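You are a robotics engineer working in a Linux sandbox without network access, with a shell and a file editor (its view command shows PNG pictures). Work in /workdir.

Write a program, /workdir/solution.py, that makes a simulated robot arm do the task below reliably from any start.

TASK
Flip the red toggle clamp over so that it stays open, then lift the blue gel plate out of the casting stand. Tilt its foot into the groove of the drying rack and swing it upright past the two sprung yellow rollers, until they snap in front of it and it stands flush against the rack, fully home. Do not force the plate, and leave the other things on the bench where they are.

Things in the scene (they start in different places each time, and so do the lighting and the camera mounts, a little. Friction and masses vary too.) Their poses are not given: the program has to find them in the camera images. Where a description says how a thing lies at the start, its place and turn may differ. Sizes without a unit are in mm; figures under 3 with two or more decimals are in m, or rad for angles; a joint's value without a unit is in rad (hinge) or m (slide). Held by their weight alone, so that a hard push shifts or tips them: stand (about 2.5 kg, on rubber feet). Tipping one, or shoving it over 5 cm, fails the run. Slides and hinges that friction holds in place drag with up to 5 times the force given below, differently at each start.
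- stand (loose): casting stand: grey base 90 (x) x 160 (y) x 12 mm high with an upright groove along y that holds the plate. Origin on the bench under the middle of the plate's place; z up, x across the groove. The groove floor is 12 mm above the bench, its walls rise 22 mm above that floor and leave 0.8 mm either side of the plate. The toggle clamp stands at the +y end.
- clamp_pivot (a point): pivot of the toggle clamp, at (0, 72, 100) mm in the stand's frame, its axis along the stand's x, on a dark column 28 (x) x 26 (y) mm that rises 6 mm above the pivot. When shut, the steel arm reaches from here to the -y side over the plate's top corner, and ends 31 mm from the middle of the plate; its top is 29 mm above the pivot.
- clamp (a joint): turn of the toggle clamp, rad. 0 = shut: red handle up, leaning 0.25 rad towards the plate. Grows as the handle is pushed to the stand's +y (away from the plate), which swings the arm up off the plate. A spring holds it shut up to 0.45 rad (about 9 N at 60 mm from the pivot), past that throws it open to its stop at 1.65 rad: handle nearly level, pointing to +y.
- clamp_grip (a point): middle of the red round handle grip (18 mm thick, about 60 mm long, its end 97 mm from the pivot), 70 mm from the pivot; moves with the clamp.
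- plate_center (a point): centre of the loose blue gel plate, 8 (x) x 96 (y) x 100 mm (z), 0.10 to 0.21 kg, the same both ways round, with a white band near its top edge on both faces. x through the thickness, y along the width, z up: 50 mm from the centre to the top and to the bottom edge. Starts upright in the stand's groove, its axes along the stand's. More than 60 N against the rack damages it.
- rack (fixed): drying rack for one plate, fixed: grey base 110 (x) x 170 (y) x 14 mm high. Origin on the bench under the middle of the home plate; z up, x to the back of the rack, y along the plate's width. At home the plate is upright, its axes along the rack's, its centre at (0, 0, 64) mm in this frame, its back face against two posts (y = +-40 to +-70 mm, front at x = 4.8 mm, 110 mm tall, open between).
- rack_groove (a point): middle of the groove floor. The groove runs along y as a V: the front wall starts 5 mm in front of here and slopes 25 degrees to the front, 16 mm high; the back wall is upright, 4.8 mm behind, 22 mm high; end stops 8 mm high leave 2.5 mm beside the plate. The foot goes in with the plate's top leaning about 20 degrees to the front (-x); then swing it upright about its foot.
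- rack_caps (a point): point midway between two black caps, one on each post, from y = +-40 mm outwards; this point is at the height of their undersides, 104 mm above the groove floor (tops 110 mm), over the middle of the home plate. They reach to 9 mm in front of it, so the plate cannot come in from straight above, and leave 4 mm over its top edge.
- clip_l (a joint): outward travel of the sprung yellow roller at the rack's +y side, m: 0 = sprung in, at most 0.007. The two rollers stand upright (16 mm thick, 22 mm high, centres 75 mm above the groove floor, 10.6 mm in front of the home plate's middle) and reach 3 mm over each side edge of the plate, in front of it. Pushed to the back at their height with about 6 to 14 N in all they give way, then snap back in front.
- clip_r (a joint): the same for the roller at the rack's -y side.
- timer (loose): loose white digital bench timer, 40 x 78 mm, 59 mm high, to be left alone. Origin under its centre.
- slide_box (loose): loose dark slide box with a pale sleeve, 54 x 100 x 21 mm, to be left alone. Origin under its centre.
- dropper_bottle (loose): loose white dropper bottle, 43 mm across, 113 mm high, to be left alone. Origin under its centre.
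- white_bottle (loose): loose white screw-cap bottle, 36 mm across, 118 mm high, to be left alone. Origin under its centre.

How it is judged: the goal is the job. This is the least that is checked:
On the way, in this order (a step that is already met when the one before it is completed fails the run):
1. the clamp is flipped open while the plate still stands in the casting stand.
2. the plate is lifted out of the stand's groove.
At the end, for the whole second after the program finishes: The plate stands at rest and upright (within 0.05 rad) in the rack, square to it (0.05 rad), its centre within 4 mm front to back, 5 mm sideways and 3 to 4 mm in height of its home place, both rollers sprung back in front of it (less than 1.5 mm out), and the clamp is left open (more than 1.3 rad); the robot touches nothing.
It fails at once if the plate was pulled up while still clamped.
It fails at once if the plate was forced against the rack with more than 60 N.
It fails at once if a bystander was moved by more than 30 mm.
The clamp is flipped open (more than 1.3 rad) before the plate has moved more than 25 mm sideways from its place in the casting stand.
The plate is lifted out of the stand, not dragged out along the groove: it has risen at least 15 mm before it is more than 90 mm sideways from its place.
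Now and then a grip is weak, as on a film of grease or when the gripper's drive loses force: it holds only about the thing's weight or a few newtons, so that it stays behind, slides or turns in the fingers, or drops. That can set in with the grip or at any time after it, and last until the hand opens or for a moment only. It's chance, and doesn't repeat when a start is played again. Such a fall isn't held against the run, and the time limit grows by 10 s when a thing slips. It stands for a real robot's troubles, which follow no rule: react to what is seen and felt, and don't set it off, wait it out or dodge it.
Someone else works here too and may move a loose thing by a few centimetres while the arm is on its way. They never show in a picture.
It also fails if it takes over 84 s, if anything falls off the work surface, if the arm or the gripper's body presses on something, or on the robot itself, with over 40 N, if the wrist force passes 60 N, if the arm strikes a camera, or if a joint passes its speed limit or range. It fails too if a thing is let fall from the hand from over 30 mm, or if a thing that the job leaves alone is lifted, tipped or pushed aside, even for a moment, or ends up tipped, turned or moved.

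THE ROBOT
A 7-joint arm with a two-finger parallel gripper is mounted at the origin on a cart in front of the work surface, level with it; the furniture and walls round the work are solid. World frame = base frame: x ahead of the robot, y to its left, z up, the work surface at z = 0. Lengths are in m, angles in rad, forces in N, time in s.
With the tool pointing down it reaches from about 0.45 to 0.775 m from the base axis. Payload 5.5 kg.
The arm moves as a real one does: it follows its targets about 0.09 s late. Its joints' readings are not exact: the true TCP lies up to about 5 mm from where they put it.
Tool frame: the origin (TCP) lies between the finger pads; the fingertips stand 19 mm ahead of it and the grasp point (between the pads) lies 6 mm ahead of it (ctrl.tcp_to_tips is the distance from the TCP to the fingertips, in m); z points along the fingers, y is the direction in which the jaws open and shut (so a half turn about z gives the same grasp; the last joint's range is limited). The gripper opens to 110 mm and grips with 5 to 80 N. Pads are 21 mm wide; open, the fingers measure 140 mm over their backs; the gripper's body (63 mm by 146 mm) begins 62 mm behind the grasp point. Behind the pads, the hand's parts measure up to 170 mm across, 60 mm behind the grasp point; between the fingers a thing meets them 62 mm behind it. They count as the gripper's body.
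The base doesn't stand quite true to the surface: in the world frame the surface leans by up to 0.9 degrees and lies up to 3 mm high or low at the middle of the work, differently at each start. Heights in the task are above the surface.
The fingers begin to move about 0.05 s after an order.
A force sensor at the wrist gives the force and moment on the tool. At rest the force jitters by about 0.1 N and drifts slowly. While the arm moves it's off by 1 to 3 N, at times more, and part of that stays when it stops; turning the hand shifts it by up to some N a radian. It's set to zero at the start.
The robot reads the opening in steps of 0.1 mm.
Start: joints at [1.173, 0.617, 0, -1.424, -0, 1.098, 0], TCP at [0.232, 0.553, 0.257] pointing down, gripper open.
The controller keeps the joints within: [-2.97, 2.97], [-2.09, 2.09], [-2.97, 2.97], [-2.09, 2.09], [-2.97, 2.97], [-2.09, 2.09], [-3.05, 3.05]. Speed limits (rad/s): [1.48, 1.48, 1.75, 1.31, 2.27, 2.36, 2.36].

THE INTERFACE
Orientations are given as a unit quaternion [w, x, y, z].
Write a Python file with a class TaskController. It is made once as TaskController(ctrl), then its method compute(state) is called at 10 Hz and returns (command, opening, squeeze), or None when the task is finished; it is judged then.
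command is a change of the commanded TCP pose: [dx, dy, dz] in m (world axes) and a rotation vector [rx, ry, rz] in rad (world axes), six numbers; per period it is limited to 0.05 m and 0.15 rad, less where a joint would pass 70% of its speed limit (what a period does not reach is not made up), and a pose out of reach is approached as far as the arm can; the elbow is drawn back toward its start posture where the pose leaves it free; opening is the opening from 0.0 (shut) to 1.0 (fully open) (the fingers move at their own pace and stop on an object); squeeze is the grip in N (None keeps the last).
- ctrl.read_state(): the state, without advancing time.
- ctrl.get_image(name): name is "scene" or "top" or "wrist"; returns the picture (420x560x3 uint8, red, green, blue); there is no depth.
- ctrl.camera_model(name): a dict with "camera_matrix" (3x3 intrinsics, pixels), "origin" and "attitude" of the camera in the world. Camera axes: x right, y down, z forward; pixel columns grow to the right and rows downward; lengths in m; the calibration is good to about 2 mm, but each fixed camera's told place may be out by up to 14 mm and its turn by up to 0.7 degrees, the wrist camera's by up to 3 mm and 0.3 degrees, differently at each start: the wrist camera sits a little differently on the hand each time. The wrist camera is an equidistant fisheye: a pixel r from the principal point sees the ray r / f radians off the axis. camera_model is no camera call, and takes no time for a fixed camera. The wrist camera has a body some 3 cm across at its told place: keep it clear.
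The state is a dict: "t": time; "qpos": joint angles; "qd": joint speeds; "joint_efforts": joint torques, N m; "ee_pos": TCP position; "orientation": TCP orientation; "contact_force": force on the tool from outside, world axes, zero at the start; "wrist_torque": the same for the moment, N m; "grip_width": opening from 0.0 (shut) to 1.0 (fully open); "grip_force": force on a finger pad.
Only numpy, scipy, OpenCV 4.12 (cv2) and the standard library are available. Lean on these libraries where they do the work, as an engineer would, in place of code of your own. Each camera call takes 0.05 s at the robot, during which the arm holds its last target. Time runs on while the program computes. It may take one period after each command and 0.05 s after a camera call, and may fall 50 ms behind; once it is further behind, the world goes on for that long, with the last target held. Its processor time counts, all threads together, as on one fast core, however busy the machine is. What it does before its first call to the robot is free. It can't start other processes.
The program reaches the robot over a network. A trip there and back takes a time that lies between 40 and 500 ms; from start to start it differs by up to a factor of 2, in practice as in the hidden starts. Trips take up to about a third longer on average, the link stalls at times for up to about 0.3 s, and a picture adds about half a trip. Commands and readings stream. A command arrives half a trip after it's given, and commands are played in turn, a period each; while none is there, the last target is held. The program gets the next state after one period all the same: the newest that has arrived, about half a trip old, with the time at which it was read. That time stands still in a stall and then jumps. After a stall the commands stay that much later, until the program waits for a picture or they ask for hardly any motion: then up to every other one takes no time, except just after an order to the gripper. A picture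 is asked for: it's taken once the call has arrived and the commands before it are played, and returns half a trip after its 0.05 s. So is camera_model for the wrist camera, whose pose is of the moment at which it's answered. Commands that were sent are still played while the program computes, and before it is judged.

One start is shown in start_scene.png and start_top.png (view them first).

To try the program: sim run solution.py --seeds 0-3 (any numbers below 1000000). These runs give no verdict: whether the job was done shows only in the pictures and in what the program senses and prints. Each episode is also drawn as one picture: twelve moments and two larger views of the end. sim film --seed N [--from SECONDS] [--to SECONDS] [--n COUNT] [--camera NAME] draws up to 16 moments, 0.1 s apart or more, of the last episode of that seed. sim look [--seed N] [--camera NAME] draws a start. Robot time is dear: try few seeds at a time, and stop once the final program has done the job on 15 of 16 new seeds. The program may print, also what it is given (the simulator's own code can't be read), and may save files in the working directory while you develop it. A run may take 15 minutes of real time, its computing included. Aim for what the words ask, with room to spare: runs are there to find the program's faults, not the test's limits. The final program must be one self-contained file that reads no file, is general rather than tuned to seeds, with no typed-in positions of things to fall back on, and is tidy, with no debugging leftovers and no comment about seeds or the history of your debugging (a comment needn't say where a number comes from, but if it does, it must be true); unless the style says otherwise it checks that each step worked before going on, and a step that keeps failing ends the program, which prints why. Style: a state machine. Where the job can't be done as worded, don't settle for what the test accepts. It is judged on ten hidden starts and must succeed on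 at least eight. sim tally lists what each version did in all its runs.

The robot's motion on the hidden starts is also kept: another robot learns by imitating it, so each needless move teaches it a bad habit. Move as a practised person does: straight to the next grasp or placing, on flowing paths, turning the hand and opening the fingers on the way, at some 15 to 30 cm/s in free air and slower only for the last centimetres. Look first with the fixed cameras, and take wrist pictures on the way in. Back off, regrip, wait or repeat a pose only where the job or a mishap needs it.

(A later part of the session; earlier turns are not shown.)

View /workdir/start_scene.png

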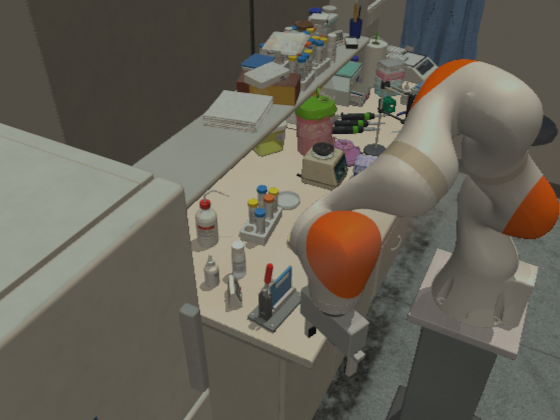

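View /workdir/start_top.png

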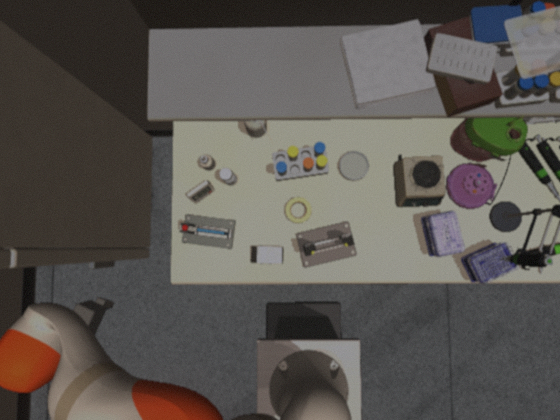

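```bash
cd /workdir; python3 - <<'E'
s=open('dev/vis.py').read()
s=s.replace('''def base_shape(width, length, height, mid_y, screw_radius):
    x, y = width / 2, length / 2
    screws = [Screw(sx * (x - 12), mid_y + sy * (y - 12), height + 0.7, screw_radius)
              for sx in (-1, 1) for sy in (-1, 1)]
    return [Box((-x, x), (mid_y - y, mid_y + y), (0, height), 'dark', 3, 0.5)] + screws
''','''def base_shape(width, length, height, mid_y, screw_x, screw_y, screw_radius):
    x, y = width / 2, length / 2
    screws = [Screw(sx * screw_x, mid_y + sy * screw_y, height + 1.5, screw_radius)
              for sx in (-1, 1) for sy in (-1, 1)]
    return [Box((-x, x), (mid_y - y, mid_y + y), (0, height), 'dark', 2.5, 0.5)] + screws
''').replace("base_shape(90, 160, 12, STAND_MID_Y, 4.5)","base_shape(90, 160, 12, 18, 34.4, 68.8, 4.5)").replace("base_shape(110, 170, 14, 0, 5.0)","base_shape(110, 170, 14, 0, 42, 74, 5.5)").replace("\n\nSTAND_MID_Y = 18\n","")
s=s.replace("Box((-18.6, 15), (54 * s, 74 * s), (75, 103), 'dark', 1, 0.5)","Box((-18.7, 14.3), (54 * s, 73.6 * s), (74, 104), 'dark', 1, 0.5)").replace("(118, 124), 'dark', 1)","(118, 124), 'dark', 1.5)")
s=s.replace("poses.append(max(rated, key=lambda r: r[0]) + (sorted(r[0] for r in rated)[-3:],))","rating, pose = max(rated, key=lambda r: r[0])\n        poses.append(pose if rating > 0.25 else None)")
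s=s.replace("import Rotation","import Rotation, Slerp").replace("import map_coordinates","import convolve1d, map_coordinates")
s+='''

def locate(view, shape, rough, blockers):
    """Exact pose of the stand or the rack in a wrist picture, searched round a rough one; None if not found."""
    yaw = np.arctan2(rough.R[1, 0], rough.R[0, 0])
    middle = rough(shape[0].pose.p * [1, 1, 0])
    best, best_found = None, 0.45
    for _, option in view.search_base(shape, middle, (0.075, 0.075), yaw + np.arange(-0.3, 0.31, 0.05), 2.5 * MM)[:5]:
        pose, found = view.fit(shape, option, ON_BENCH, blockers, reaches=(8, 5, 3, 2, 2))
        if found > best_found:
            best, best_found = pose, found
        if found > 0.62:
            break
    print('locate', best_found)
    return best


ON_BENCH = np.array([5 * MM, 5 * MM, 5 * MM, 0.01, 0.01, 0.05])


# ---------------------------------------------------------------- the arm

PERIOD = 0.1
FULL_GAP = 110.0


class Arm:
    """Keeps the commanded pose and turns paths into commands. Its generators yield one command per period."""

    def __init__(self, ctrl):
        self.ctrl, self.state = ctrl, ctrl.read_state()
        self.target = self.pose
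        self.gap_order, self.squeeze = FULL_GAP, 30.0
        model = ctrl.camera_model('wrist')
        self.matrix = model['camera_matrix']
        self.mount = self.pose.inv() @ Pose.from_quat(model['origin'], model['attitude'])

    @property
    def pose(self):
        return Pose.from_quat(self.state['ee_pos'], self.state['orientation'])

    @property
    def gap(self):
        return self.state['grip_width'] * FULL_GAP

    @property
    def force(self):
        return np.asarray(self.state['contact_force'])

    def command(self, pose):
        change = np.r_[pose.p - self.target.p, Rotation.from_matrix(pose.R @ self.target.R.T).as_rotvec()]
        self.target = pose
        return change, self.gap_order / FULL_GAP, self.squeeze

    def hold(self, periods=1):
        for _ in range(periods):
            yield self.command(self.target)

    def glide(self, legs, held=Pose(), stop=None, ease=0.5):
        """Move the frame `held` (fixed to the hand) through legs of (pose, speed[, gap]) with rounded corners.

        Returns False as soon as `stop()` is true, True at the end of the path.
        """
        poses, times, to_hand = [self.target @ held] + [leg[0] for leg in legs], [0.0], held.inv()
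        for before, (pose, speed, *_) in zip(poses, legs):
            way = max(np.linalg.norm(pose.p - before.p), np.linalg.norm((pose @ to_hand).p - (before @ to_hand).p))
            angle = np.linalg.norm((before.inv() @ pose).twist()[3:])
            times.append(times[-1] + max(way / speed, angle / min(5 * speed, 1.25), 0.01))
        fine = 5
        steps = int(np.ceil((times[-1] + ease) / PERIOD - 0.3))
        clock = np.clip(np.linspace(-ease / 2, times[-1] + ease / 2, steps * fine + 1), 0, times[-1])
        quats = Slerp(times, Rotation.from_matrix([p.R for p in poses]))(clock).as_quat(scalar_first=True)
        quats[1:] *= np.cumprod(np.sign(np.sum(quats[1:] * quats[:-1], 1)))[:, None]
        path = np.c_[np.transpose([np.interp(clock, times, [p.p[k] for p in poses]) for k in range(3)]), quats]
        window = np.hanning(2 * int(ease / PERIOD * fine / 2) + 1)
        path = convolve1d(path, window / window.sum(), axis=0, mode='nearest')
        for t, row in zip(clock[fine::fine], path[fine::fine]):
            if stop and stop():
                return False
            for start, leg in zip(times, legs):
                if len(leg) > 2 and start <= t:
                    self.gap_order = leg[2]
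            yield self.command(Pose.from_quat(row[:3], row[3:]) @ to_hand)
        return True

    def look(self):
        """Wrist picture. The call also lets the queued commands play out."""
        image = self.ctrl.get_image('wrist')
        self.state = self.ctrl.read_state()
        return View(image, self.matrix, self.pose @ self.mount, fisheye=True)

    def calibrate_camera(self, view):
        """Correct the camera's place on the hand by where it sees the finger pads."""
        seen, found = view.fit(pad_shape(self.gap), self.pose, np.array([3 * MM] * 3 + [1e-4] * 3),
                               reaches=(10, 6, 3, 2))
        if found > 0.6:
            self.mount = seen.inv() @ self.pose @ self.mount
            view.camera = self.pose @ self.mount


# ---------------------------------------------------------------- how the plate is held

SHOULDER = np.array([0.0, 0.0, 0.36])
WRIST = shift(z=-265)
LEAN = np.radians(20)
FOOT = shift(z=-50)


def hand_down(side):
    """Hand pointing down with its jaws across a thing's x and the camera on the thing's +y or -y side."""
    return Pose(R=[[0, -side, 0], [-side, 0, 0], [0, 0, -1]])


def grasp_pose(slant):
    """The hand on the plate, slanted along the plate's width, as deep as the rack's caps let its body come."""
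    depth = min(27, 60 * np.cos(slant) - 33 * abs(np.sin(slant)) - 18)
    return shift(z=50 - depth) @ turn(x=-slant) @ hand_down(-1 if slant < 0 else 1) @ shift(z=-6)


def in_groove(lean, back=0.0):
    """The plate's foot in the rack's frame: leaning to the front, drawn `back` mm out along the plate."""
    return shift(z=14 + 4 * np.sin(lean)) @ turn(y=-lean) @ shift(z=back)


def elbow_room(hand):
    """How much nearer the wrist could come to the shoulder before the elbow meets its limit."""
    return np.linalg.norm((hand @ WRIST).p - SHOULDER) - 0.412


def choose_slant(rack):
    """The least slant of the hand that leaves the elbow room to lean the plate at the rack."""
    slants = sorted(np.radians(np.arange(-35, 36, 2.5)), key=abs)
    return max(slants, key=lambda s: min(
        elbow_room(rack @ in_groove(LEAN, 25) @ FOOT.inv() @ grasp_pose(s)), 0.015))


# ---------------------------------------------------------------- the job

FAST, NEAR = 0.26, 0.10


class GiveUp(Exception):
    pass


class TaskController:
    def __init__(self, ctrl):
        self.ctrl, self.arm = ctrl, Arm(ctrl)
        self.machine = self.run()

    def compute(self, state):
        self.arm.state = state
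        return next(self.machine, None)

    def run(self):
        state = self.approach
        try:
            while state:
                print(state.__name__, round(self.arm.state['t'], 2))
                state = yield from state()
        except GiveUp as reason:
            print('Stopped:', reason)

    def approach(self):
        arm, model = self.arm, self.ctrl.camera_model('top')
        self.stand, self.rack = survey(View(self.ctrl.get_image('top'), model['camera_matrix'],
                                            Pose.from_quat(model['origin'], model['attitude']), fisheye=False))
        self.slant = choose_slant(self.rack)
        self.down = hand_down(-1 if self.slant < 0 else 1)
        print('slant', np.degrees(self.slant), self.stand.twist(), self.rack.twist())
        start, goal = arm.target, self.stand @ shift(0, 5, 240) @ self.down
        swing = (start.inv() @ goal).twist()[3:]
        legs = []
        for u in np.linspace(0, 1, 9)[1:]:
            p = start.p + u * (goal.p - start.p)
            p[:2] *= max(1, min(np.hypot(*goal.p[:2]), 0.5) / np.hypot(*p[:2]))
            legs.append((Pose(p, start.R) @ turn(*u * swing), FAST))
        yield from arm.glide(legs)
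        view = arm.look()
        arm.calibrate_camera(view)
        self.stand = locate(view, stand_shape(0) + plate_shape(shift(z=62)), self.stand, hand_shape(arm.gap, arm.pose))
        self.note(view, stand_shape(0) + plate_shape(shift(z=62)), self.stand)
        return self.flip_clamp

    def note(self, *a):
        pass

    def flip_clamp(self):
        arm, stand = self.arm, self.stand
        arm.target = arm.pose
        above = stand @ shift(z=62 + 45) @ grasp_pose(self.slant)
        above = stand @ shift(z=62) @ grasp_pose(self.slant) @ shift(z=-60)
        yield from arm.glide([(stand @ shift(0, 8, 191) @ self.down, 0.15, 0),
                              (stand @ shift(0, 92, 191) @ self.down, 0.08),
                              (stand @ shift(0, 50, 191) @ self.down, 0.18, 45),
                              (above, 0.18)])
        view = arm.look()
        shape = stand_shape(1.65) + plate_shape(shift(z=62))
        self.stand = locate(view, shape, stand, hand_shape(arm.gap, arm.pose))
        self.note(view, shape, self.stand)
        self.plate, found = view.fit(plate_shape(), self.stand @ shift(z=62), np.array([0.5 * MM, 1.5 * MM, 0.2 * MM, 0.001, 0.005, 0.005]), hand_shape(arm.gap, arm.pose) + [Box((-14, 14), (59, 110), (12, 142), frame=self.stand), Box((-12, 12), (-54, 54), (12, 34), frame=self.stand)], reaches=(3, 2))
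        print('plate in stand', (self.stand.inv() @ self.plate).twist() * 1e3, found)
        return self.grasp

    def grasp(self):
        arm = self.arm
        arm.target = arm.pose
        grasp = self.plate @ grasp_pose(self.slant)
        yield from arm.glide([(grasp @ shift(z=-12), 0.12, 30), (grasp, 0.07)], ease=0.4)
        arm.gap_order = 0
        for _ in range(12):
            yield from arm.hold()
            if arm.gap < 10 and arm.state['grip_force'] > 0.6 * arm.squeeze:
                break
        self.held = grasp_pose(self.slant).inv() @ FOOT
        return self.carry

    def carry(self):
        arm = self.arm
        foot = arm.target @ self.held
        yield from arm.glide([(foot @ shift(z=25), NEAR), (foot @ shift(z=155), FAST),
                              (self.rack @ shift(-40, 0, 160), FAST),
                              (self.rack @ shift(-55, 0, 65) @ turn(y=-0.12), 0.2)], self.held)
        view = arm.look()
        plate = arm.pose @ self.held @ FOOT.inv()
        blockers = hand_shape(arm.gap, arm.pose)
        seen, found = view.fit(plate_shape(), plate, np.array([0.5 * MM, 3 * MM, 3 * MM, 0.03, 0.005, 0.005]), blockers)
        print('in hand', (plate.inv() @ seen).twist() * 1e3, found)
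        self.note(view, plate_shape(), seen)
        self.rack = locate(view, rack_shape(), self.rack, blockers + plate_shape(seen))
        self.note(view, rack_shape(), self.rack)
        return self.insert

    def insert(self):
        arm, rack = self.arm, self.rack
        arm.target = arm.pose
        lean = next((a for a in np.radians(np.arange(20, 13, -1.0))
                     if elbow_room(rack @ in_groove(a, 25) @ self.held.inv()) > 0), np.radians(14))
        print('lean', np.degrees(lean))
        rest = arm.force
        yield from arm.glide([(rack @ shift(x=-4) @ in_groove(lean, 28), NEAR), (rack @ in_groove(lean, 12), 0.05), (rack @ in_groove(lean, 2.5), 0.025)], self.held)
        yield from arm.hold(2)
        rest = arm.force
        done = yield from arm.glide([(rack @ in_groove(lean, -4), 0.005)], self.held, stop=lambda: (arm.force - rest)[2] > 3, ease=0.1)
        touch = rack.inv() @ arm.pose @ self.held
        print('touch', done, (touch.p - in_groove(lean).p) * 1e3, arm.force - rest)
        self.rack = rack @ Pose([0, 0, (touch.p - in_groove(lean).p)[2] + 0.3 * MM])
        self.lean = lean
        return self.swing

    def swing(self):
        arm, rack = self.arm, self.rack
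        yield from arm.glide([(rack @ in_groove(self.lean), 0.02), (rack @ in_groove(0.05), 0.05), (rack @ shift(x=0.4) @ in_groove(0), 0.015)], self.held, ease=0.3)
        yield from arm.hold(3)
        print('home', arm.force)
        arm.gap_order = 30
        yield from arm.hold(3)
        yield from arm.glide([(arm.target @ shift(z=-65), 0.15)])
        view = arm.look()
        shape = rack_shape() + plate_shape(shift(z=64))
        blockers = hand_shape(arm.gap, arm.pose)
        rack, found = view.fit(rack_shape() + [Box((-4, 4), (-48, 48), (14, 114))], rack, ON_BENCH, blockers)
        self.note(view, shape, rack)
        return None
'''
open('solution.py','w').write(s)
E
cat > dev/run.py <<'E'
import sys,pickle,time,os,traceback; sys.path.insert(0,'/workdir')
import numpy as np, solution as S
np.set_printoptions(precision=3,suppress=True,linewidth=160)
class Spy:
    def __init__(s,c,o): s.c,s.o=c,o; s.tcp_to_tips=c.tcp_to_tips
    def read_state(s): return s.c.read_state()
    def camera_model(s,n):
        m=s.c.camera_model(n); s.o.models[n]=m; return m
    def get_image(s,n):
        im=s.c.get_image(n); s.o.shots.append((n,im,s.c.read_state(),len(s.o.log))); return im
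class TaskController(S.TaskController):
    def __init__(s,c):
        s.log=[];s.shots=[];s.notes=[];s.models={}; s.name=f'/workdir/data/r/{time.time():.3f}.pk'
        super().__init__(Spy(c,s))
    def note(s,view,shape,pose):
        print('  pose',None if pose is None else pose.twist()*1e3)
        s.notes.append((len(s.shots)-1,view.camera,shape,pose,s.arm.pose,s.arm.gap))
    def save(s): pickle.dump(dict(log=s.log,shots=s.shots,notes=s.notes,models=s.models),open(s.name,'wb'))
    def compute(s,st):
        try: r=super().compute(st)
        except Exception: print(traceback.format_exc()); r=None
        s.log.append((st,s.arm.target,s.arm.gap_order,s.machine.gi_yieldfrom.__name__ if r is not None and s.machine.gi_yieldfrom else ''))
        if r is None: s.save()
        return r
E
cat > dev/show.py <<'E'
import sys,glob,pickle; sys.path.insert(0,'/workdir')
from solution import *
np.set_printoptions(precision=1,suppress=True,linewidth=170)
def load(i): return pickle.load(open(sorted(glob.glob('/workdir/data/r/*.pk'))[i],'rb'))
def draw(v,items,k=1.5,bl=()):
    im=cv2.resize((255*(v.image[...,::-1]/255.)**0.7).astype(np.uint8),None,fx=k,fy=k,interpolation=cv2.INTER_CUBIC)
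    for sh,pose in items:
        if pose is None: continue
        p,n,l,w=v.visible_outline(sh,pose,bl)
        for q in v.project(pose(p)): cv2.circle(im,tuple(((q+.5)*k*8-4).astype(int)),6,(0,255,0),-1,cv2.LINE_AA,3)
    return im
def grid(ims,n,f='/workdir/m.png'):
    ims=list(ims)
    while len(ims)%n: ims.append(ims[0]*0)
    cv2.imwrite(f,np.vstack([np.hstack(ims[i:i+n]) for i in range(0,len(ims),n)]))
def pics(d,k=1.5):
    out=[]
    for i,s in enumerate(d['shots']):
        if s[0]!='wrist': continue
        N=[n for n in d['notes'] if n[0]==i]
        v=View(s[1],d['models']['wrist']['camera_matrix'],N[0][1] if N else Pose(),True)
        out.append(draw(v,[(n[2],n[3]) for n in N],k,hand_shape(N[0][5],N[0][4]) if N else ()))
    return out
def table(d,t0=0,t1=999):
    for st,tg,g,name in d['log']:
        if t0<=st['t']<=t1: print(f"{st['t']:.2f} {name[:6]:6}",st['ee_pos']*1e3,(tg.p-st['ee_pos'])*1e3,st['contact_force'],st['wrist_torque']*100,f"{st['grip_width']*110:.1f} {st['grip_force']:.1f}",np.degrees(st['qpos'][3:]).round())
if __name__=='__main__':
    if sys.argv[1]=='p':
        idx=[int(a) for a in sys.argv[2:]]; k=1.6 if len(idx)==1 else .85
        grid(sum([pics(load(i),k) for i in idx],[]),2 if len(idx)==1 else 4)
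    else: table(load(int(sys.argv[2])),*map(float,sys.argv[3:]))
E
mkdir -p data/r; sim run dev/run.py --seeds 3; python3 dev/show.py p -1; python3 dev/show.py t -1 3
```

View /workdir/m.png

```text
seed 3: ran (21.07 s, 0.64 s of it while the program computed)
  peaks (forces smoothed over 0.04 s; joint_speed as a share of its limit): {'wrist_N': 45.47, 'joint_speed': 0.43}
  printed:
    approach 0.07
    slant 0.0 [ 0.515 -0.126  0.     0.     0.     0.05 ] [ 0.505  0.216  0.     0.     0.    -0.2  ]
    locate 0.8377970577140702
      pose [ 516.658 -112.545   -4.771    0.141  -17.306   71.627]
    flip_clamp 4.5
    locate 0.7403492647058824
      pose [ 516.673 -112.341   -4.928    3.524  -14.02    72.14 ]
    plate in stand [-0.286  0.034 61.975  0.029  3.762 -5.458] 0.8392857142857143
    grasp 7.32
    carry 8.83
    in hand [-0.143 -1.04  -0.242  0.349  1.346 -0.618] 0.9661016949152542
      pose [ 444.874  227.046  114.302  -11.645 -118.125 -200.177]
    locate 0.8581560283687943
      pose [ 504.373  232.958   -1.995    4.166  -16.451 -182.942]
    insert 12.22
    lean 20.0
    touch False [ 1.01   0.098 -2.204] [-3.589 -0.881 15.08 ]
    swing 15.5
    home [ 3.61  -2.977 -1.37 ]
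      pose [ 504.612  231.892   -1.042    5.004  -16.031 -181.06 ]
seed 3 drawn, picture: /workdir/pics/film_15_3.png
1 run
3.00 approa [461.8 185.1 246.9] [ 26.1 -88.4  -1.8] [-0.4  0.  -0.9] [ 0.6 -3.7  0.6] 110.0 0.0 [-101.    2.   55.  -62.]
3.10 approa [471.2 161.  246.4] [ 21.6 -89.7  -1.9] [-1.5 -0.1 -0.6] [ 0.3 -1.8 -0.4] 110.0 0.0 [-101.    2.   55.  -66.]
3.21 approa [479.4 134.3 245.8] [ 16.7 -88.5  -1.9] [-0.2 -0.7 -0.3] [-0.9 -2.2 -0.4] 110.0 0.0 [-101.    2.   54.  -70.]
3.31 approa [485.4 109.1 245.3] [ 12.1 -89.2  -1.9] [ 0.3 -0.8 -0. ] [ 1.1 -1.2  0.5] 110.0 0.0 [-101.    2.   54.  -74.]
3.41 approa [490.6  83.7 244.8] [  7.5 -89.7  -2. ] [ 0.   0.2 -0.4] [-0.4 -3.7  1.3] 110.0 0.0 [-101.    2.   54.  -78.]
3.51 approa [494.7  58.2 244.2] [  4.9 -90.   -2. ] [-0.2  0.6  0.5] [ 0.8 -4.8  0.9] 110.0 0.0 [-101.    3.   54.  -82.]
3.61 approa [497.   32.5 243.7] [  5.7 -89.9  -2.1] [-0.3  0.2 -0.2] [-0.4 -2.5 -0.8] 110.0 0.0 [-101.    3.   54.  -86.]
3.71 approa [498.1   6.6 243.1] [  9.1 -89.3  -2.1] [ 0.   0.5 -0.1] [-1.7  0.1 -1.7] 110.0 0.0 [-101.    3.   54.  -90.]
3.81 approa [499.2 -19.2 242.5] [ 12.2 -85.1  -2.1] [ 0.3  0.8 -0.1] [0.1 2.9 0. ] 110.0 0.0 [-101.    3.   54.  -94.]
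3.90 approa [501.3 -42.8 242. ] [ 12.5 -74.2  -1.9] [-0.2  0.1 -0. ] [1.7 1.9 1.6] 110.0 0.0 [-101.    3.   54.  -97.]
4.00 approa [505.  -68.2 241.3] [  9.6 -52.6  -1.3] [ 0.2 -1.1  0.3] [-0.4  1.  -1.2] 110.0 0.0 [ -99.    3.   55. -101.]
4.11 approa [509.6 -93.5 240.7] [  5.1 -27.5  -0.7] [ 0.7 -2.  -0.1] [-13.1  -2.    1.3] 110.0 0.0 [ -98.    3.   55. -105.]
4.21 flip_c [ 512.6 -110.4  240.3] [  2.  -10.6  -0.4] [ 1.5 -2.1 -0.4] [-16.3  -3.9   0.7] 110.0 0.0 [ -97.    3.   55. -107.]
4.67 flip_c [ 514.7 -121.   240. ] [-0.1  0.7 -2.4] [-0.4  0.1 -0.1] [ 0.8 -1.1 -0.5] 110.0 0.0 [ -96.    3.   56. -108.]
4.77 flip_c [ 514.7 -121.   240. ] [-0.4  2.9 -9.7] [-0.5  0.  -0. ] [ 0.4  1.2 -0.1] 110.0 0.0 [ -96.    3.   56. -108.]
4.88 flip_c [ 514.7 -120.9  239.9] [ -0.8   6.6 -21.9] [-0.4  0.2  0.4] [-3.4  0.4 -1.9] 87.2 0.0 [ -96.    3.   56. -108.]
4.97 flip_c [ 514.6 -120.6  238.6] [ -1.3  10.7 -34.5] [-0.5 -0.2  0.6] [-3.5  1.5  0.3] 51.2 0.0 [ -96.    3.   55. -108.]
5.08 flip_c [ 514.5 -118.9  233. ] [ -1.6  14.2 -40. ] [ 0.9 -1.1  1.4] [-3.  -1.2  0.2] 10.0 0.0 [ -97.    3.   55. -108.]
5.17 flip_c [ 514.2 -115.8  222.8] [ -1.9  17.7 -35.3] [-0.1 -1.   0.4] [-2.7  0.9 -0.3] 1.2 0.0 [ -98.    3.   53. -108.]
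5.28 flip_c [ 513.7 -111.7  209.7] [ -2.   21.3 -23.5] [ 0.1 -0.5 -1.3] [-1.8  0.9 -0.7] 0.4 0.0 [ -98.    3.   51. -108.]
5.38 flip_c [ 513.1 -106.8  197.7] [ -1.9  24.4 -11.5] [ 0.3 -0.6 -1.8] [-2.9  1.7 -1.8] 0.4 0.0 [ -99.    3.   49. -108.]
5.47 flip_c [ 512.5 -100.7  190. ] [-1.9 26.4 -3.8] [-0.4 -0.2 -2.2] [-2.2  2.4  1.2] 0.4 0.0 [-100.    3.   48. -107.]
5.58 flip_c [511.9 -93.4 186.9] [-1.9 27.1 -0.7] [ 0.1 -0.3 -0.8] [-2.6  3.2  1.3] 0.4 0.0 [-101.    2.   47. -106.]
5.67 flip_c [511.4 -85.6 186.3] [-2.  27.3 -0.1] [-0.  -0.3  0.1] [-2.9 -0.2  0.8] 0.4 0.0 [-101.    2.   47. -106.]
5.78 flip_c [511.1 -77.9 186.4] [-2.2 27.7 -0.2] [ 0.3 -9.7  8.4] [-160.9    0.9   -2.9] 0.4 4.5 [-101.    2.   47. -105.]
5.88 flip_c [510.6 -70.  186.4] [-2.3 27.8 -0.3] [ 0.2 -5.6  5.3] [-110.9  -12.5   -2.7] 0.4 3.2 [-102.    2.   47. -104.]
5.97 flip_c [510.  -62.6 186.4] [-2.3 28.2 -0.2] [ 0.7 -4.   4.2] [-79.6 -15.8  -3.7] 0.4 2.3 [-102.    2.   46. -103.]
6.07 flip_c [509.4 -54.4 186.4] [-2.  25.2 -0.2] [ 0.9 -3.9  3.4] [-63.7 -20.7  -4.1] 0.4 1.8 [-102.    2.   46. -102.]
6.17 flip_c [508.8 -46.3 186.3] [-1.2 13.7 -0.1] [ 1.  -1.6  0.9] [-22.  -24.2  -2.6] 0.4 0.7 [-102.    2.   46. -101.]
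6.27 flip_c [508.1 -38.2 186.2] [ 0.5 -7.2 -0.6] [-0.5  1.1 -0.5] [ 3.8  1.8 -1.3] 0.4 0.0 [-103.    2.   46. -100.]
6.38 flip_c [507.6 -31.5 186.2] [  2.2 -30.3  -4.2] [-0.5  2.3 -0.8] [12.8  2.8  0.7] 0.4 0.0 [-103.    1.   46.  -99.]
6.47 flip_c [507.5 -31.3 186.2] [  3.5 -45.7 -12.1] [-0.6  2.  -0. ] [13.5  1.4 -0.2] 20.2 0.0 [-103.    1.   46.  -99.]
6.58 flip_c [508.2 -39.6 185.8] [  4.  -51.6 -22.4] [-0.5  1.7  0.6] [10.   3.1  0.3] 41.8 0.0 [-103.    1.   46. -100.]
6.67 flip_c [509.4 -54.  183.6] [  3.9 -49.3 -29.8] [-0.4  1.   0.8] [-0.7  4.  -1.1] 44.6 0.0 [-102.    2.   46. -101.]
6.78 flip_c [510.6 -69.6 177.7] [  3.2 -40.8 -29.7] [0.3 0.5 0.8] [-2.1  2.7 -1.4] 45.0 0.0 [-102.    2.   46. -103.]
6.88 flip_c [511.8 -84.3 168.5] [  2.2 -28.3 -22.2] [-0.4 -0.5 -0.7] [-1.6  1.4 -0.1] 45.0 0.0 [-101.    2.   45. -105.]
6.97 flip_c [512.8 -97.2 158.6] [  1.2 -15.4 -12.4] [ 0.4 -0.8 -1.1] [-8.   0.1  1.9] 45.0 0.0 [-101.    2.   44. -106.]
7.08 grasp  [ 513.5 -106.7  151.1] [ 0.5 -6.  -5.1] [ 0.1 -1.7 -1.1] [-10.6   0.5  -0.8] 45.0 0.0 [-101.    2.   43. -107.]
7.53 grasp  [ 514.1 -112.7  146.2] [ 0.   0.  -3.1] [-0.3 -0.1 -0.5] [ 0.7  1.7 -0.1] 45.0 0.0 [-101.    2.   43. -108.]
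7.62 grasp  [ 514.1 -112.7  146.2] [  0.2   0.  -11.3] [-0.2 -0.2 -0.4] [0.6 2.8 0.8] 45.0 0.0 [-101.    2.   43. -108.]
7.72 grasp  [ 514.1 -112.6  146.1] [  0.4  -0.  -22.5] [-0.5 -0.2  0.1] [-1.9  2.3 -2.1] 33.6 0.0 [-101.    2.   43. -108.]
7.83 grasp  [ 514.2 -112.7  143.7] [  0.6  -0.  -31.8] [-0.1 -0.4  1.2] [-1.   3.6 -0.3] 30.3 0.0 [-101.    2.   42. -108.]
7.93 grasp  [ 514.4 -112.7  137.2] [  0.6  -0.  -36. ] [-0.7  0.3  1.4] [ 0.2  2.8 -0.3] 30.0 0.0 [-101.    2.   42. -108.]
8.03 grasp  [ 514.6 -112.7  127.9] [  0.6   0.  -35.1] [-0.7  0.   0.9] [-1.5  4.5 -0.6] 30.0 0.0 [-101.    2.   41. -108.]
8.13 grasp  [ 514.8 -112.7  115.8] [  0.4   0.  -27.9] [-0.5 -0.8 -0.6] [-2.5  1.4  0.2] 30.0 0.0 [-101.    2.   40. -108.]
8.23 grasp  [ 515.  -112.8  105.5] [  0.2   0.1 -19.3] [-0.6  0.3 -0.4] [-0.9  1.7  1.4] 30.0 0.0 [-101.    2.   39. -108.]
8.33 grasp  [ 515.2 -112.8   96.4] [  0.1   0.1 -10.4] [ 0.2 -0.3 -1.1] [-1.8 -1.  -0. ] 30.0 0.0 [-100.    2.   38. -108.]
8.43 grasp  [ 515.2 -112.7   90. ] [ 0.1  0.  -4. ] [-0.1 -0.3 -1. ] [-0.8  1.5  1.5] 30.0 0.0 [-100.    2.   37. -108.]
8.53 grasp  [ 515.2 -112.7   87. ] [ 0.   0.  -0.9] [-0.2 -0.2 -1.1] [-1.7  0.5  0.1] 30.0 0.0 [-100.    2.   37. -108.]
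8.62 grasp  [ 515.2 -112.7   86.1] [ 0.   0.  -0.1] [-0.1  0.2 -0.7] [-1.2  1.1 -1. ] 30.0 0.0 [-100.    2.   37. -108.]
8.73 grasp  [ 515.3 -112.7   86. ] [-0.  0.  0.] [-0.3  0.1 -0.5] [-1.7  1.3  0.3] 9.4 0.0 [-100.    2.   37. -108.]
8.83 carry  [ 515.3 -112.7   86. ] [-0.   0.   0.1] [-0.5  0.1  0.4] [0.2 6.  1. ] 7.9 30.0 [-100.    2.   37. -108.]
8.93 carry  [ 515.3 -112.7   86. ] [-0.1  0.   1.5] [-0.4  0.2  0.3] [ 0.5  6.  -0.1] 7.9 30.0 [-100.    1.   37. -108.]
9.03 carry  [ 515.3 -112.7   86. ] [-0.1  0.   6.2] [-0.4  0.3 -0.1] [0.2 4.  0.3] 7.9 30.0 [-100.    1.   37. -107.]
9.13 carry  [ 515.2 -112.7   86.1] [-0.2 -0.  15.1] [-0.   0.1 -3. ] [ 1.7  2.1 -0.4] 7.9 30.0 [-100.    1.   37. -107.]
9.23 carry  [ 515.2 -112.7   87. ] [-0.2 -0.1 28.4] [-0.2  0.1 -3.5] [-0.5  1.7  1.1] 7.9 30.0 [-100.    1.   37. -107.]
9.33 carry  [ 515.1 -112.7   90.4] [-0.4 -0.2 45.2] [-0.6 -0.5 -3.7] [-1.5  3.4  0.5] 7.9 30.0 [-100.    1.   37. -107.]
9.43 carry  [ 515.  -112.7   97.7] [-0.5 -0.2 62.6] [-0.9  0.1 -3.8] [-0.2  1.4 -1.7] 7.9 30.0 [-100.    1.   38. -107.]
9.53 carry  [ 514.9 -112.8  109.8] [-0.7 -0.2 76.1] [-0.5 -0.3 -3.7] [-0.3  1.7 -1.3] 7.9 30.0 [-100.    1.   39. -107.]
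9.63 carry  [ 514.8 -112.9  127.7] [-0.9  0.5 83. ] [-0.8  0.2 -3.7] [-0.6  1.6  0.2] 7.9 30.0 [-100.    1.   41. -107.]
9.73 carry  [ 514.7 -113.   150.4] [-1.9  7.  79.3] [-0.2 -0.7 -2.5] [-0.8  0.6  0.5] 7.9 30.0 [-100.    1.   44. -107.]
9.83 carry  [ 514.5 -113.1  175.5] [-4.2 23.2 63.5] [-0.5 -0.6 -2.1] [-2.   1.8 -1.2] 7.9 30.0 [ -99.    1.   47. -107.]
9.93 carry  [ 514.2 -112.6  200.4] [-7.2 46.2 40.3] [-0.8 -2.3 -0.1] [-11.5   0.8  -1.6] 7.9 30.0 [ -99.    1.   50. -107.]
10.03 carry  [ 513.4 -108.3  221.6] [-10.   67.2  19. ] [-0.4 -2.2  0. ] [-24.   -1.2  -2.3] 7.9 30.0 [ -98.    1.   52. -106.]
10.13 carry  [511.5 -96.  234.6] [-11.7  80.3   5.8] [-0.8 -2.6  0.4] [-20.1   2.2   0.6] 7.9 30.0 [ -98.    1.   54. -104.]
10.23 carry  [508.6 -75.6 239.6] [-12.4  85.2   0.7] [ 0.1 -2.4 -1.2] [-8.5 -0.5  0.6] 7.9 30.0 [ -99.    1.   54. -101.]
10.33 carry  [505.1 -51.2 240.5] [-12.5  86.2  -0.3] [-0.9 -1.4 -1.9] [-3.6  3.1 -1.5] 7.9 30.0 [-100.    0.   54.  -97.]
10.43 carry  [501.8 -28.  240.4] [-12.8  88.3  -0.4] [-1.5 -0.9 -3.1] [-0.4  1.1 -2. ] 7.9 30.0 [-101.    0.   53.  -93.]
10.53 carry  [497.9  -0.5 240.3] [-12.5  86.2  -0.4] [-0.3 -0.  -1.9] [-1.7  2.4  0.1] 7.9 30.0 [-102.    0.   53.  -89.]
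10.63 carry  [494.3  24.8 240.1] [-12.5  86.3  -0.4] [-0.9 -0.5 -3.3] [-1.2  1.5 -0.5] 7.9 30.0 [-102.   -0.   53.  -85.]
10.73 carry  [490.8  49.9 240. ] [-12.5  86.5  -0.4] [ 0.6  1.9 -3.3] [12.6  3.5 -1. ] 7.9 30.0 [-103.   -0.   53.  -80.]
10.83 carry  [487.4  73.6 239.8] [-12.7  88.2  -0.4] [-0.9  0.4 -2.5] [-2.5 -0.2 -0.9] 7.9 30.0 [-103.   -0.   53.  -76.]
10.93 carry  [484.1  96.6 239.7] [-13.1  90.2  -0.7] [-0.4 -0.1 -1.8] [-0.5 -0.4  0.3] 7.9 30.0 [-103.   -1.   53.  -73.]
11.03 carry  [480.2 124.  239.5] [-13.   84.2  -3.7] [-0.7 -0.1 -2.3] [-0.9  0.4 -0.6] 7.9 30.0 [-102.   -1.   53.  -68.]
11.13 carry  [476.7 149.4 239.4] [-13.6  71.6 -13.5] [ 0.1  0.1 -3.1] [-1.8  0.3 -0.2] 7.9 30.0 [-101.   -1.   54.  -64.]
11.22 carry  [473.4 172.4 239.1] [-15.   52.8 -29.7] [-0.4  0.8 -1.2] [ 2.3 -2.4 -1.5] 7.9 30.0 [-101.   -1.   54.  -60.]
11.33 carry  [469.3 197.6 237.1] [-15.7  28.9 -46.6] [-0.4  2.  -0.6] [14.7  0.9 -0.4] 7.9 30.0 [-100.   -1.   54.  -56.]
11.43 carry  [465.2 214.3 230.2] [-16.4  13.1 -58.5] [-0.1  2.4 -0.2] [15.7  2.2  1.9] 7.9 30.0 [-100.   -2.   53.  -53.]
11.53 carry  [460.9 222.8 216.9] [-16.    5.4 -61.4] [-0.6  1.8 -0.9] [13.4  4.7  1. ] 7.9 30.0 [-101.   -2.   50.  -51.]
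11.63 carry  [456.1 225.7 199.4] [-13.6   3.  -53.1] [ 0.1 -0.5 -1.8] [ 4.  10.   1.7] 7.9 30.0 [-103.   -3.   46.  -49.]
11.73 carry  [451.4 226.8 180.6] [ -9.5   1.9 -37. ] [ 0.2  0.5 -3.5] [ 4.  15.2  0.9] 7.9 30.0 [-105.   -4.   42.  -47.]
11.83 carry  [446.9 227.7 163.3] [ -5.1   1.1 -19.9] [-0.4  0.3 -4.7] [ 6.1 18.5  0.5] 7.9 30.0 [-107.   -5.   38.  -46.]
11.93 insert [443.7 228.3 151. ] [-1.8  0.4 -7.7] [ 0.4  0.5 -4. ] [ 5.3 21.3  0.9] 7.9 30.0 [-108.   -6.   36.  -44.]
12.40 insert [441.8 228.7 143.3] [ 0.7  0.4 -1. ] [ 0.  -0.2 -2.2] [ 3.5 20.9  1.3] 7.9 30.0 [-109.   -7.   34.  -44.]
12.50 insert [441.8 228.7 143.3] [ 2.9  1.6 -4. ] [-0.  -0.1 -2.1] [ 2.9 20.4  1.1] 7.9 30.0 [-109.   -7.   34.  -44.]
12.60 insert [441.9 228.8 143.3] [ 6.4  3.6 -9.1] [ 0.1 -0.2 -2. ] [ 3.1 22.3  2.8] 7.9 30.0 [-109.   -7.   34.  -44.]
12.70 insert [442.3 229.  142.7] [ 10.2   5.7 -14.6] [-0.3 -0.2 -1.8] [ 2.8 24.  -2. ] 7.9 30.0 [-109.   -7.   34.  -43.]
12.80 insert [443.9 229.7 140.6] [ 12.9   7.3 -18.8] [-0.2 -0.6 -1.2] [ 3.7 27.2 -2. ] 7.9 30.0 [-110.   -7.   32.  -42.]
12.90 insert [446.9 231.3 136.5] [ 13.9   7.5 -20.7] [ 0.5  0.1 -1.9] [ 6.2 33.2 -0.1] 7.9 30.0 [-110.   -9.   30.  -40.]
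12.99 insert [450.4 233.2 131.3] [ 13.9   6.2 -20.8] [-0.   0.2 -1.9] [ 5.1 42.1  0.7] 7.9 30.0 [-111.  -11.   27.  -38.]
13.10 insert [454.9 235.6 124.6] [ 12.3   3.6 -18.5] [-0.4 -0.2 -2.3] [11.2 51.4  2.1] 7.9 30.0 [-112.  -13.   23.  -34.]
13.19 insert [458.6 237.5 119. ] [ 11.2   1.2 -17. ] [ 0. -0. -3.] [11.3 57.5 -0.4] 7.9 30.0 [-113.  -15.   20.  -31.]
13.30 insert [462.5 239.1 113. ] [  9.3  -0.6 -14.6] [-1.  -0.1 -2.6] [14.3 60.6  2.3] 7.9 30.0 [-113.  -16.   18.  -29.]
13.40 insert [465.6 239.4 108.2] [  7.5  -1.2 -12.6] [-0.7 -0.1 -2. ] [12.7 66.2 -0.3] 7.9 30.0 [-113.  -17.   17.  -28.]
13.50 insert [468.4 239.  103.9] [  5.6  -1.  -10.8] [ 0.4  0.6 -2.6] [11.3 64.7  0.9] 7.9 30.0 [-113.  -17.   16.  -28.]
13.60 insert [470.7 238.6 100.1] [ 4.1 -0.7 -9. ] [ 0.  -0.4 -3.4] [11.1 67.3  1.2] 7.9 30.0 [-113.  -17.   16.  -28.]
13.69 insert [472.3 238.3  97.2] [ 3.  -0.5 -7.3] [-0.3 -0.3 -2.1] [ 9.6 66.2  0.5] 7.9 30.0 [-112.  -17.   15.  -28.]
13.79 insert [473.5 238.1  94.6] [ 1.9 -0.3 -5. ] [-0.3 -0.4 -1.5] [12.1 67.1 -0.1] 7.9 30.0 [-112.  -17.   15.  -28.]
13.88 insert [474.3 238.   92.5] [ 1.1 -0.2 -3. ] [-0.2 -0.2 -2.3] [10.3 67.5  1.5] 7.9 30.0 [-112.  -17.   15.  -28.]
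14.00 insert [475.  237.8  90.5] [ 0.4 -0.  -1. ] [-0.3  0.2 -2.2] [12.1 65.3  0.8] 7.9 30.0 [-112.  -17.   15.  -28.]
14.09 insert [475.3 237.8  89.8] [ 0.1  0.  -0.3] [-0.5  0.1 -2.5] [12.4 65.7  1.5] 7.9 30.0 [-112.  -17.   15.  -28.]
14.20 insert [475.4 237.8  89.5] [ 0.1 -0.  -0.2] [-0.2  0.2 -2.5] [12.8 65.7 -1.1] 7.9 30.0 [-112.  -17.   15.  -28.]
14.30 insert [475.4 237.8  89.5] [ 0.3 -0.  -0.7] [-0.2  0.  -2.3] [11.  67.2  0. ] 7.9 30.0 [-112.  -17.   15.  -28.]
14.40 insert [475.4 237.8  89.5] [ 0.4 -0.1 -1.1] [-0.2  0.  -2.3] [13.8 65.8  1.4] 7.9 30.0 [-112.  -17.   15.  -28.]
14.50 insert [475.5 237.8  89.4] [ 0.5 -0.1 -1.5] [-0.3  0.2 -2.3] [13.4 68.  -0.9] 7.9 30.0 [-112.  -17.   15.  -28.]
14.59 insert [475.6 237.8  89. ] [ 0.6 -0.1 -1.6] [-0.4  0.1 -2.2] [12.3 66.6  0.5] 7.9 30.0 [-112.  -17.   15.  -28.]
14.70 insert [475.8 237.7  88.5] [ 0.6 -0.1 -1.6] [-0.6  0.3 -2.2] [12.6 65.  -0. ] 7.9 30.0 [-112.  -16.   14.  -29.]
14.79 insert [476.  237.7  88.1] [ 0.6 -0.1 -1.7] [-0.5  0.1 -2.4] [12.1 69.4  0.3] 7.9 30.0 [-112.  -16.   14.  -29.]
14.90 insert [476.1 237.7  87.6] [ 0.6 -0.1 -1.6] [-0.5 -0.2 -2.4] [12.4 67.5  0.5] 7.9 30.0 [-112.  -16.   14.  -29.]
14.99 insert [476.3 237.6  87.2] [ 0.6 -0.1 -1.7] [-0.3 -0.1 -2.4] [12.1 66.4  1. ] 7.9 30.0 [-112.  -16.   14.  -29.]
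15.10 insert [476.5 237.6  86.7] [ 0.6 -0.1 -1.6] [-0.4 -0.3 -2.1] [11.1 67.7 -1.1] 7.9 30.0 [-112.  -16.   14.  -29.]
15.20 insert [476.7 237.6  86.2] [ 0.6 -0.1 -1.6] [-0.1 -0.3 -2.1] [10.7 68.4  1. ] 7.9 30.0 [-112.  -16.   14.  -29.]
15.30 insert [476.9 237.5  85.7] [ 0.6 -0.1 -1.6] [-0.2 -0.2 -2.1] [10.3 66.8  0.1] 7.9 30.0 [-112.  -16.   14.  -29.]
15.40 insert [477.  237.5  85.3] [ 0.6 -0.1 -1.6] [-0.1 -0.  -2.3] [11.7 67.7  1.2] 7.9 30.0 [-112.  -16.   14.  -29.]
15.50 swing  [477.3 237.5  85. ] [ 0.3 -0.1 -1.2] [-3.8 -0.7 12.5] [-26.1  31.9 -12.3] 7.9 30.0 [-112.  -16.   14.  -29.]
15.58 swing  [477.6 237.6  84.8] [-0.6 -0.1 -0.4] [-7.3 -1.3 24.8] [-59.4   3.  -21.4] 7.9 30.0 [-112.  -16.   14.  -29.]
15.70 swing  [478.1 237.7  84.6] [-0.8 -0.2  0.8] [-13.3  -3.   45.3] [-117.5  -17.5  -38.6] 7.9 30.0 [-112.  -16.   14.  -29.]
15.78 swing  [478.2 237.7  84.6] [ 0.7 -0.5  1.5] [-12.2  -3.   43.9] [-117.2  -39.2  -36.2] 7.9 30.0 [-112.  -16.   14.  -29.]
15.89 swing  [478.  237.7  84.8] [ 2.8 -0.9  1.8] [ 1.  -2.1 14.4] [ -58.6 -100.1  -11.2] 7.9 30.0 [-112.  -16.   14.  -29.]
15.98 swing  [477.6 237.7  85.1] [ 5.  -1.2  1.9] [ 1.3 -0.6  2.6] [ 3.6 -3.9  2.9] 7.9 30.0 [-111.  -16.   14.  -29.]
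16.10 swing  [478.2 237.4  85.7] [ 6.2 -1.3  1.8] [-0.3  0.2 -1.2] [12.  42.5 -1. ] 7.9 30.0 [-111.  -15.   16.  -31.]
16.19 swing  [479.7 237.   86.2] [ 6.6 -1.3  1.7] [-3.  -1.1  0.7] [-1.3 85.5  6.3] 7.9 30.0 [-110.  -15.   17.  -32.]
16.30 swing  [481.6 236.6  86.7] [ 6.6 -1.1  1.5] [-3.7 -1.4  2.2] [-9.  95.2  6.1] 7.9 30.0 [-109.  -14.   19.  -34.]
16.40 swing  [483.4 236.2  87.1] [ 6.6 -1.1  1.3] [-4.9 -1.9  2.6] [-15.   86.3  -0.6] 7.9 30.0 [-108.  -13.   21.  -36.]
16.50 swing  [485.  235.6  87.5] [ 6.9 -0.9  1.2] [-9.8 -5.7  6.7] [-85.5 147.   -1.9] 7.9 30.0 [-107.  -12.   23.  -38.]
16.60 swing  [486.8 234.7  87.8] [ 7.  -0.3  1. ] [ -9.2 -13.3  10.9] [-216.5  123.5  -40.3] 7.9 30.0 [-106.  -12.   24.  -39.]
16.70 swing  [488.7 234.2  88.1] [ 7.  -0.1  0.9] [-10.1 -15.6  12.7] [-249.6  139.8  -35. ] 7.9 30.0 [-105.  -11.   26.  -41.]
16.80 swing  [490.6 233.7  88.4] [ 7.  -0.   0.7] [-10.  -16.4  12.3] [-275.1  146.4  -28.9] 7.9 30.0 [-104.  -10.   28.  -43.]
16.90 swing  [492.4 233.3  88.6] [6.6 0.1 0.5] [-10.2 -16.6  13. ] [-289.5  145.5  -21.9] 7.9 30.0 [-102.   -9.   30.  -44.]
16.99 swing  [494.2 233.   88.8] [5.6 0.3 0.4] [ -9.8 -18.1  13.3] [-302.7  146.6  -12.5] 7.9 30.0 [-101.   -8.   31.  -45.]
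17.10 swing  [496.3 232.6  88.9] [4.2 0.6 0.2] [ -7.9 -17.4  12.1] [-293.9  137.2   -4.3] 7.9 30.0 [-100.   -7.   33.  -47.]
17.20 swing  [498.1 232.4  89. ] [2.9 0.6 0.1] [ -2.6 -14.2   6.8] [-245.6   68.6  -10.2] 7.9 30.0 [-99.  -6.  35. -48.]
17.29 swing  [499.5 232.5  89.1] [2.2 0.4 0. ] [ 2.5 -9.6  0.9] [-160.9  -31.8  -14.7] 7.9 30.0 [-98.  -6.  36. -49.]
17.40 swing  [500.4 232.7  89.2] [ 1.9  0.1 -0.1] [ 3.5 -5.6 -1.5] [-99.5 -63.6 -17.4] 7.9 30.0 [-98.  -6.  36. -49.]
17.50 swing  [501.  232.7  89.2] [ 1.9 -0.  -0.1] [ 2.8 -5.6 -1.3] [-95.3 -50.1 -19.8] 7.9 30.0 [-97.  -5.  37. -50.]
17.60 swing  [501.6 232.6  89.2] [ 1.6  0.  -0.1] [ 2.7 -5.3 -0.4] [-92.4 -43.9 -20.4] 7.9 30.0 [-97.  -5.  37. -50.]
17.70 swing  [502.3 232.5  89.2] [ 1.   0.1 -0.1] [ 3.2 -4.6 -0.4] [-80.9 -48.  -19.3] 7.9 30.0 [-97.  -5.  38. -51.]
17.79 swing  [502.9 232.5  89.2] [ 0.4  0.2 -0.1] [ 3.5 -3.9 -0.8] [-70.  -58.6 -20.9] 7.9 30.0 [-96.  -4.  38. -51.]
17.90 swing  [503.4 232.4  89.2] [-0.2  0.2 -0.1] [ 3.6 -3.6 -1.1] [-61.5 -65.2 -21. ] 7.9 30.0 [-96.  -4.  39. -52.]
18.00 swing  [503.6 232.5  89.2] [-0.4  0.2 -0.1] [ 4.  -3.  -1.2] [-54.3 -71.5 -23. ] 7.9 30.0 [-96.  -4.  39. -52.]
18.10 swing  [503.6 232.4  89.2] [-0.4  0.2 -0.1] [ 3.6 -3.  -1.4] [-50.7 -70.3 -19.8] 7.9 30.0 [-96.  -4.  39. -52.]
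18.19 swing  [503.6 232.5  89.2] [-0.4  0.2 -0.1] [ 3.9 -3.  -1.4] [-51.6 -71.9 -21.4] 7.9 30.0 [-96.  -4.  39. -52.]
18.30 swing  [503.6 232.5  89.2] [-0.4  0.2 -0.1] [ 4.  -2.8 -1.7] [-50.6 -76.9 -20.6] 7.9 30.0 [-96.  -3.  39. -52.]
18.40 swing  [503.4 232.6  89.1] [-0.1  0.   0. ] [-0.2 -0.1 -0.2] [ 0.1  3.3 -2.6] 23.5 0.0 [-96.  -3.  39. -52.]
18.50 swing  [503.3 232.7  89.1] [-0.1 -0.   1.5] [-0.  -0.2 -0.3] [-0.7  1.6 -0.8] 29.2 0.0 [-96.  -3.  39. -52.]
18.59 swing  [503.3 232.7  89.1] [-0.2 -0.   7.5] [ 0.1 -0.2 -0.3] [-0.8  2.2  0.2] 29.9 0.0 [-96.  -3.  39. -52.]
18.69 swing  [503.3 232.7  89.2] [-0.4 -0.1 18.7] [ 0.  -0.1 -0.5] [ 0.6  1.9 -0.5] 30.0 0.0 [-96.  -3.  39. -52.]
18.80 swing  [503.3 232.7  90.1] [-0.6 -0.1 31.5] [ 0.1  0.1 -1.3] [-0.7  0.9  0.5] 30.0 0.0 [-96.  -3.  39. -52.]
18.88 swing  [503.2 232.6  93.1] [-0.7 -0.1 42.2] [ 0.   0.2 -1.3] [0.7 1.9 0.7] 30.0 0.0 [-96.  -3.  39. -52.]
19.00 swing  [503.  232.6 102.7] [-0.7 -0.1 43.8] [-0.2 -0.1 -1.1] [ 1.1  1.5 -1. ] 30.0 0.0 [-96.  -3.  40. -53.]
19.10 swing  [502.9 232.6 115.1] [-0.7 -0.1 37.5] [-0.4 -0.1 -0.9] [-0.5  3.4 -0.7] 30.0 0.0 [-96.  -3.  42. -53.]
19.20 swing  [502.7 232.6 128.7] [-0.6 -0.1 25.4] [ 0.3 -0.3 -0.2] [0.  2.  0.6] 30.0 0.0 [-96.  -2.  43. -53.]
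19.30 swing  [502.5 232.6 141. ] [-0.4 -0.1 13.1] [0.4 0.1 0.6] [-0.3 -0.   0.8] 30.0 0.0 [-96.  -2.  44. -53.]
19.40        [502.4 232.6 149.4] [-0.3 -0.1  4.7] [ 0.1 -0.8  0.7] [-1.7  4.5  0.6] 30.0 0.0 [-95.  -2.  45. -53.]
```

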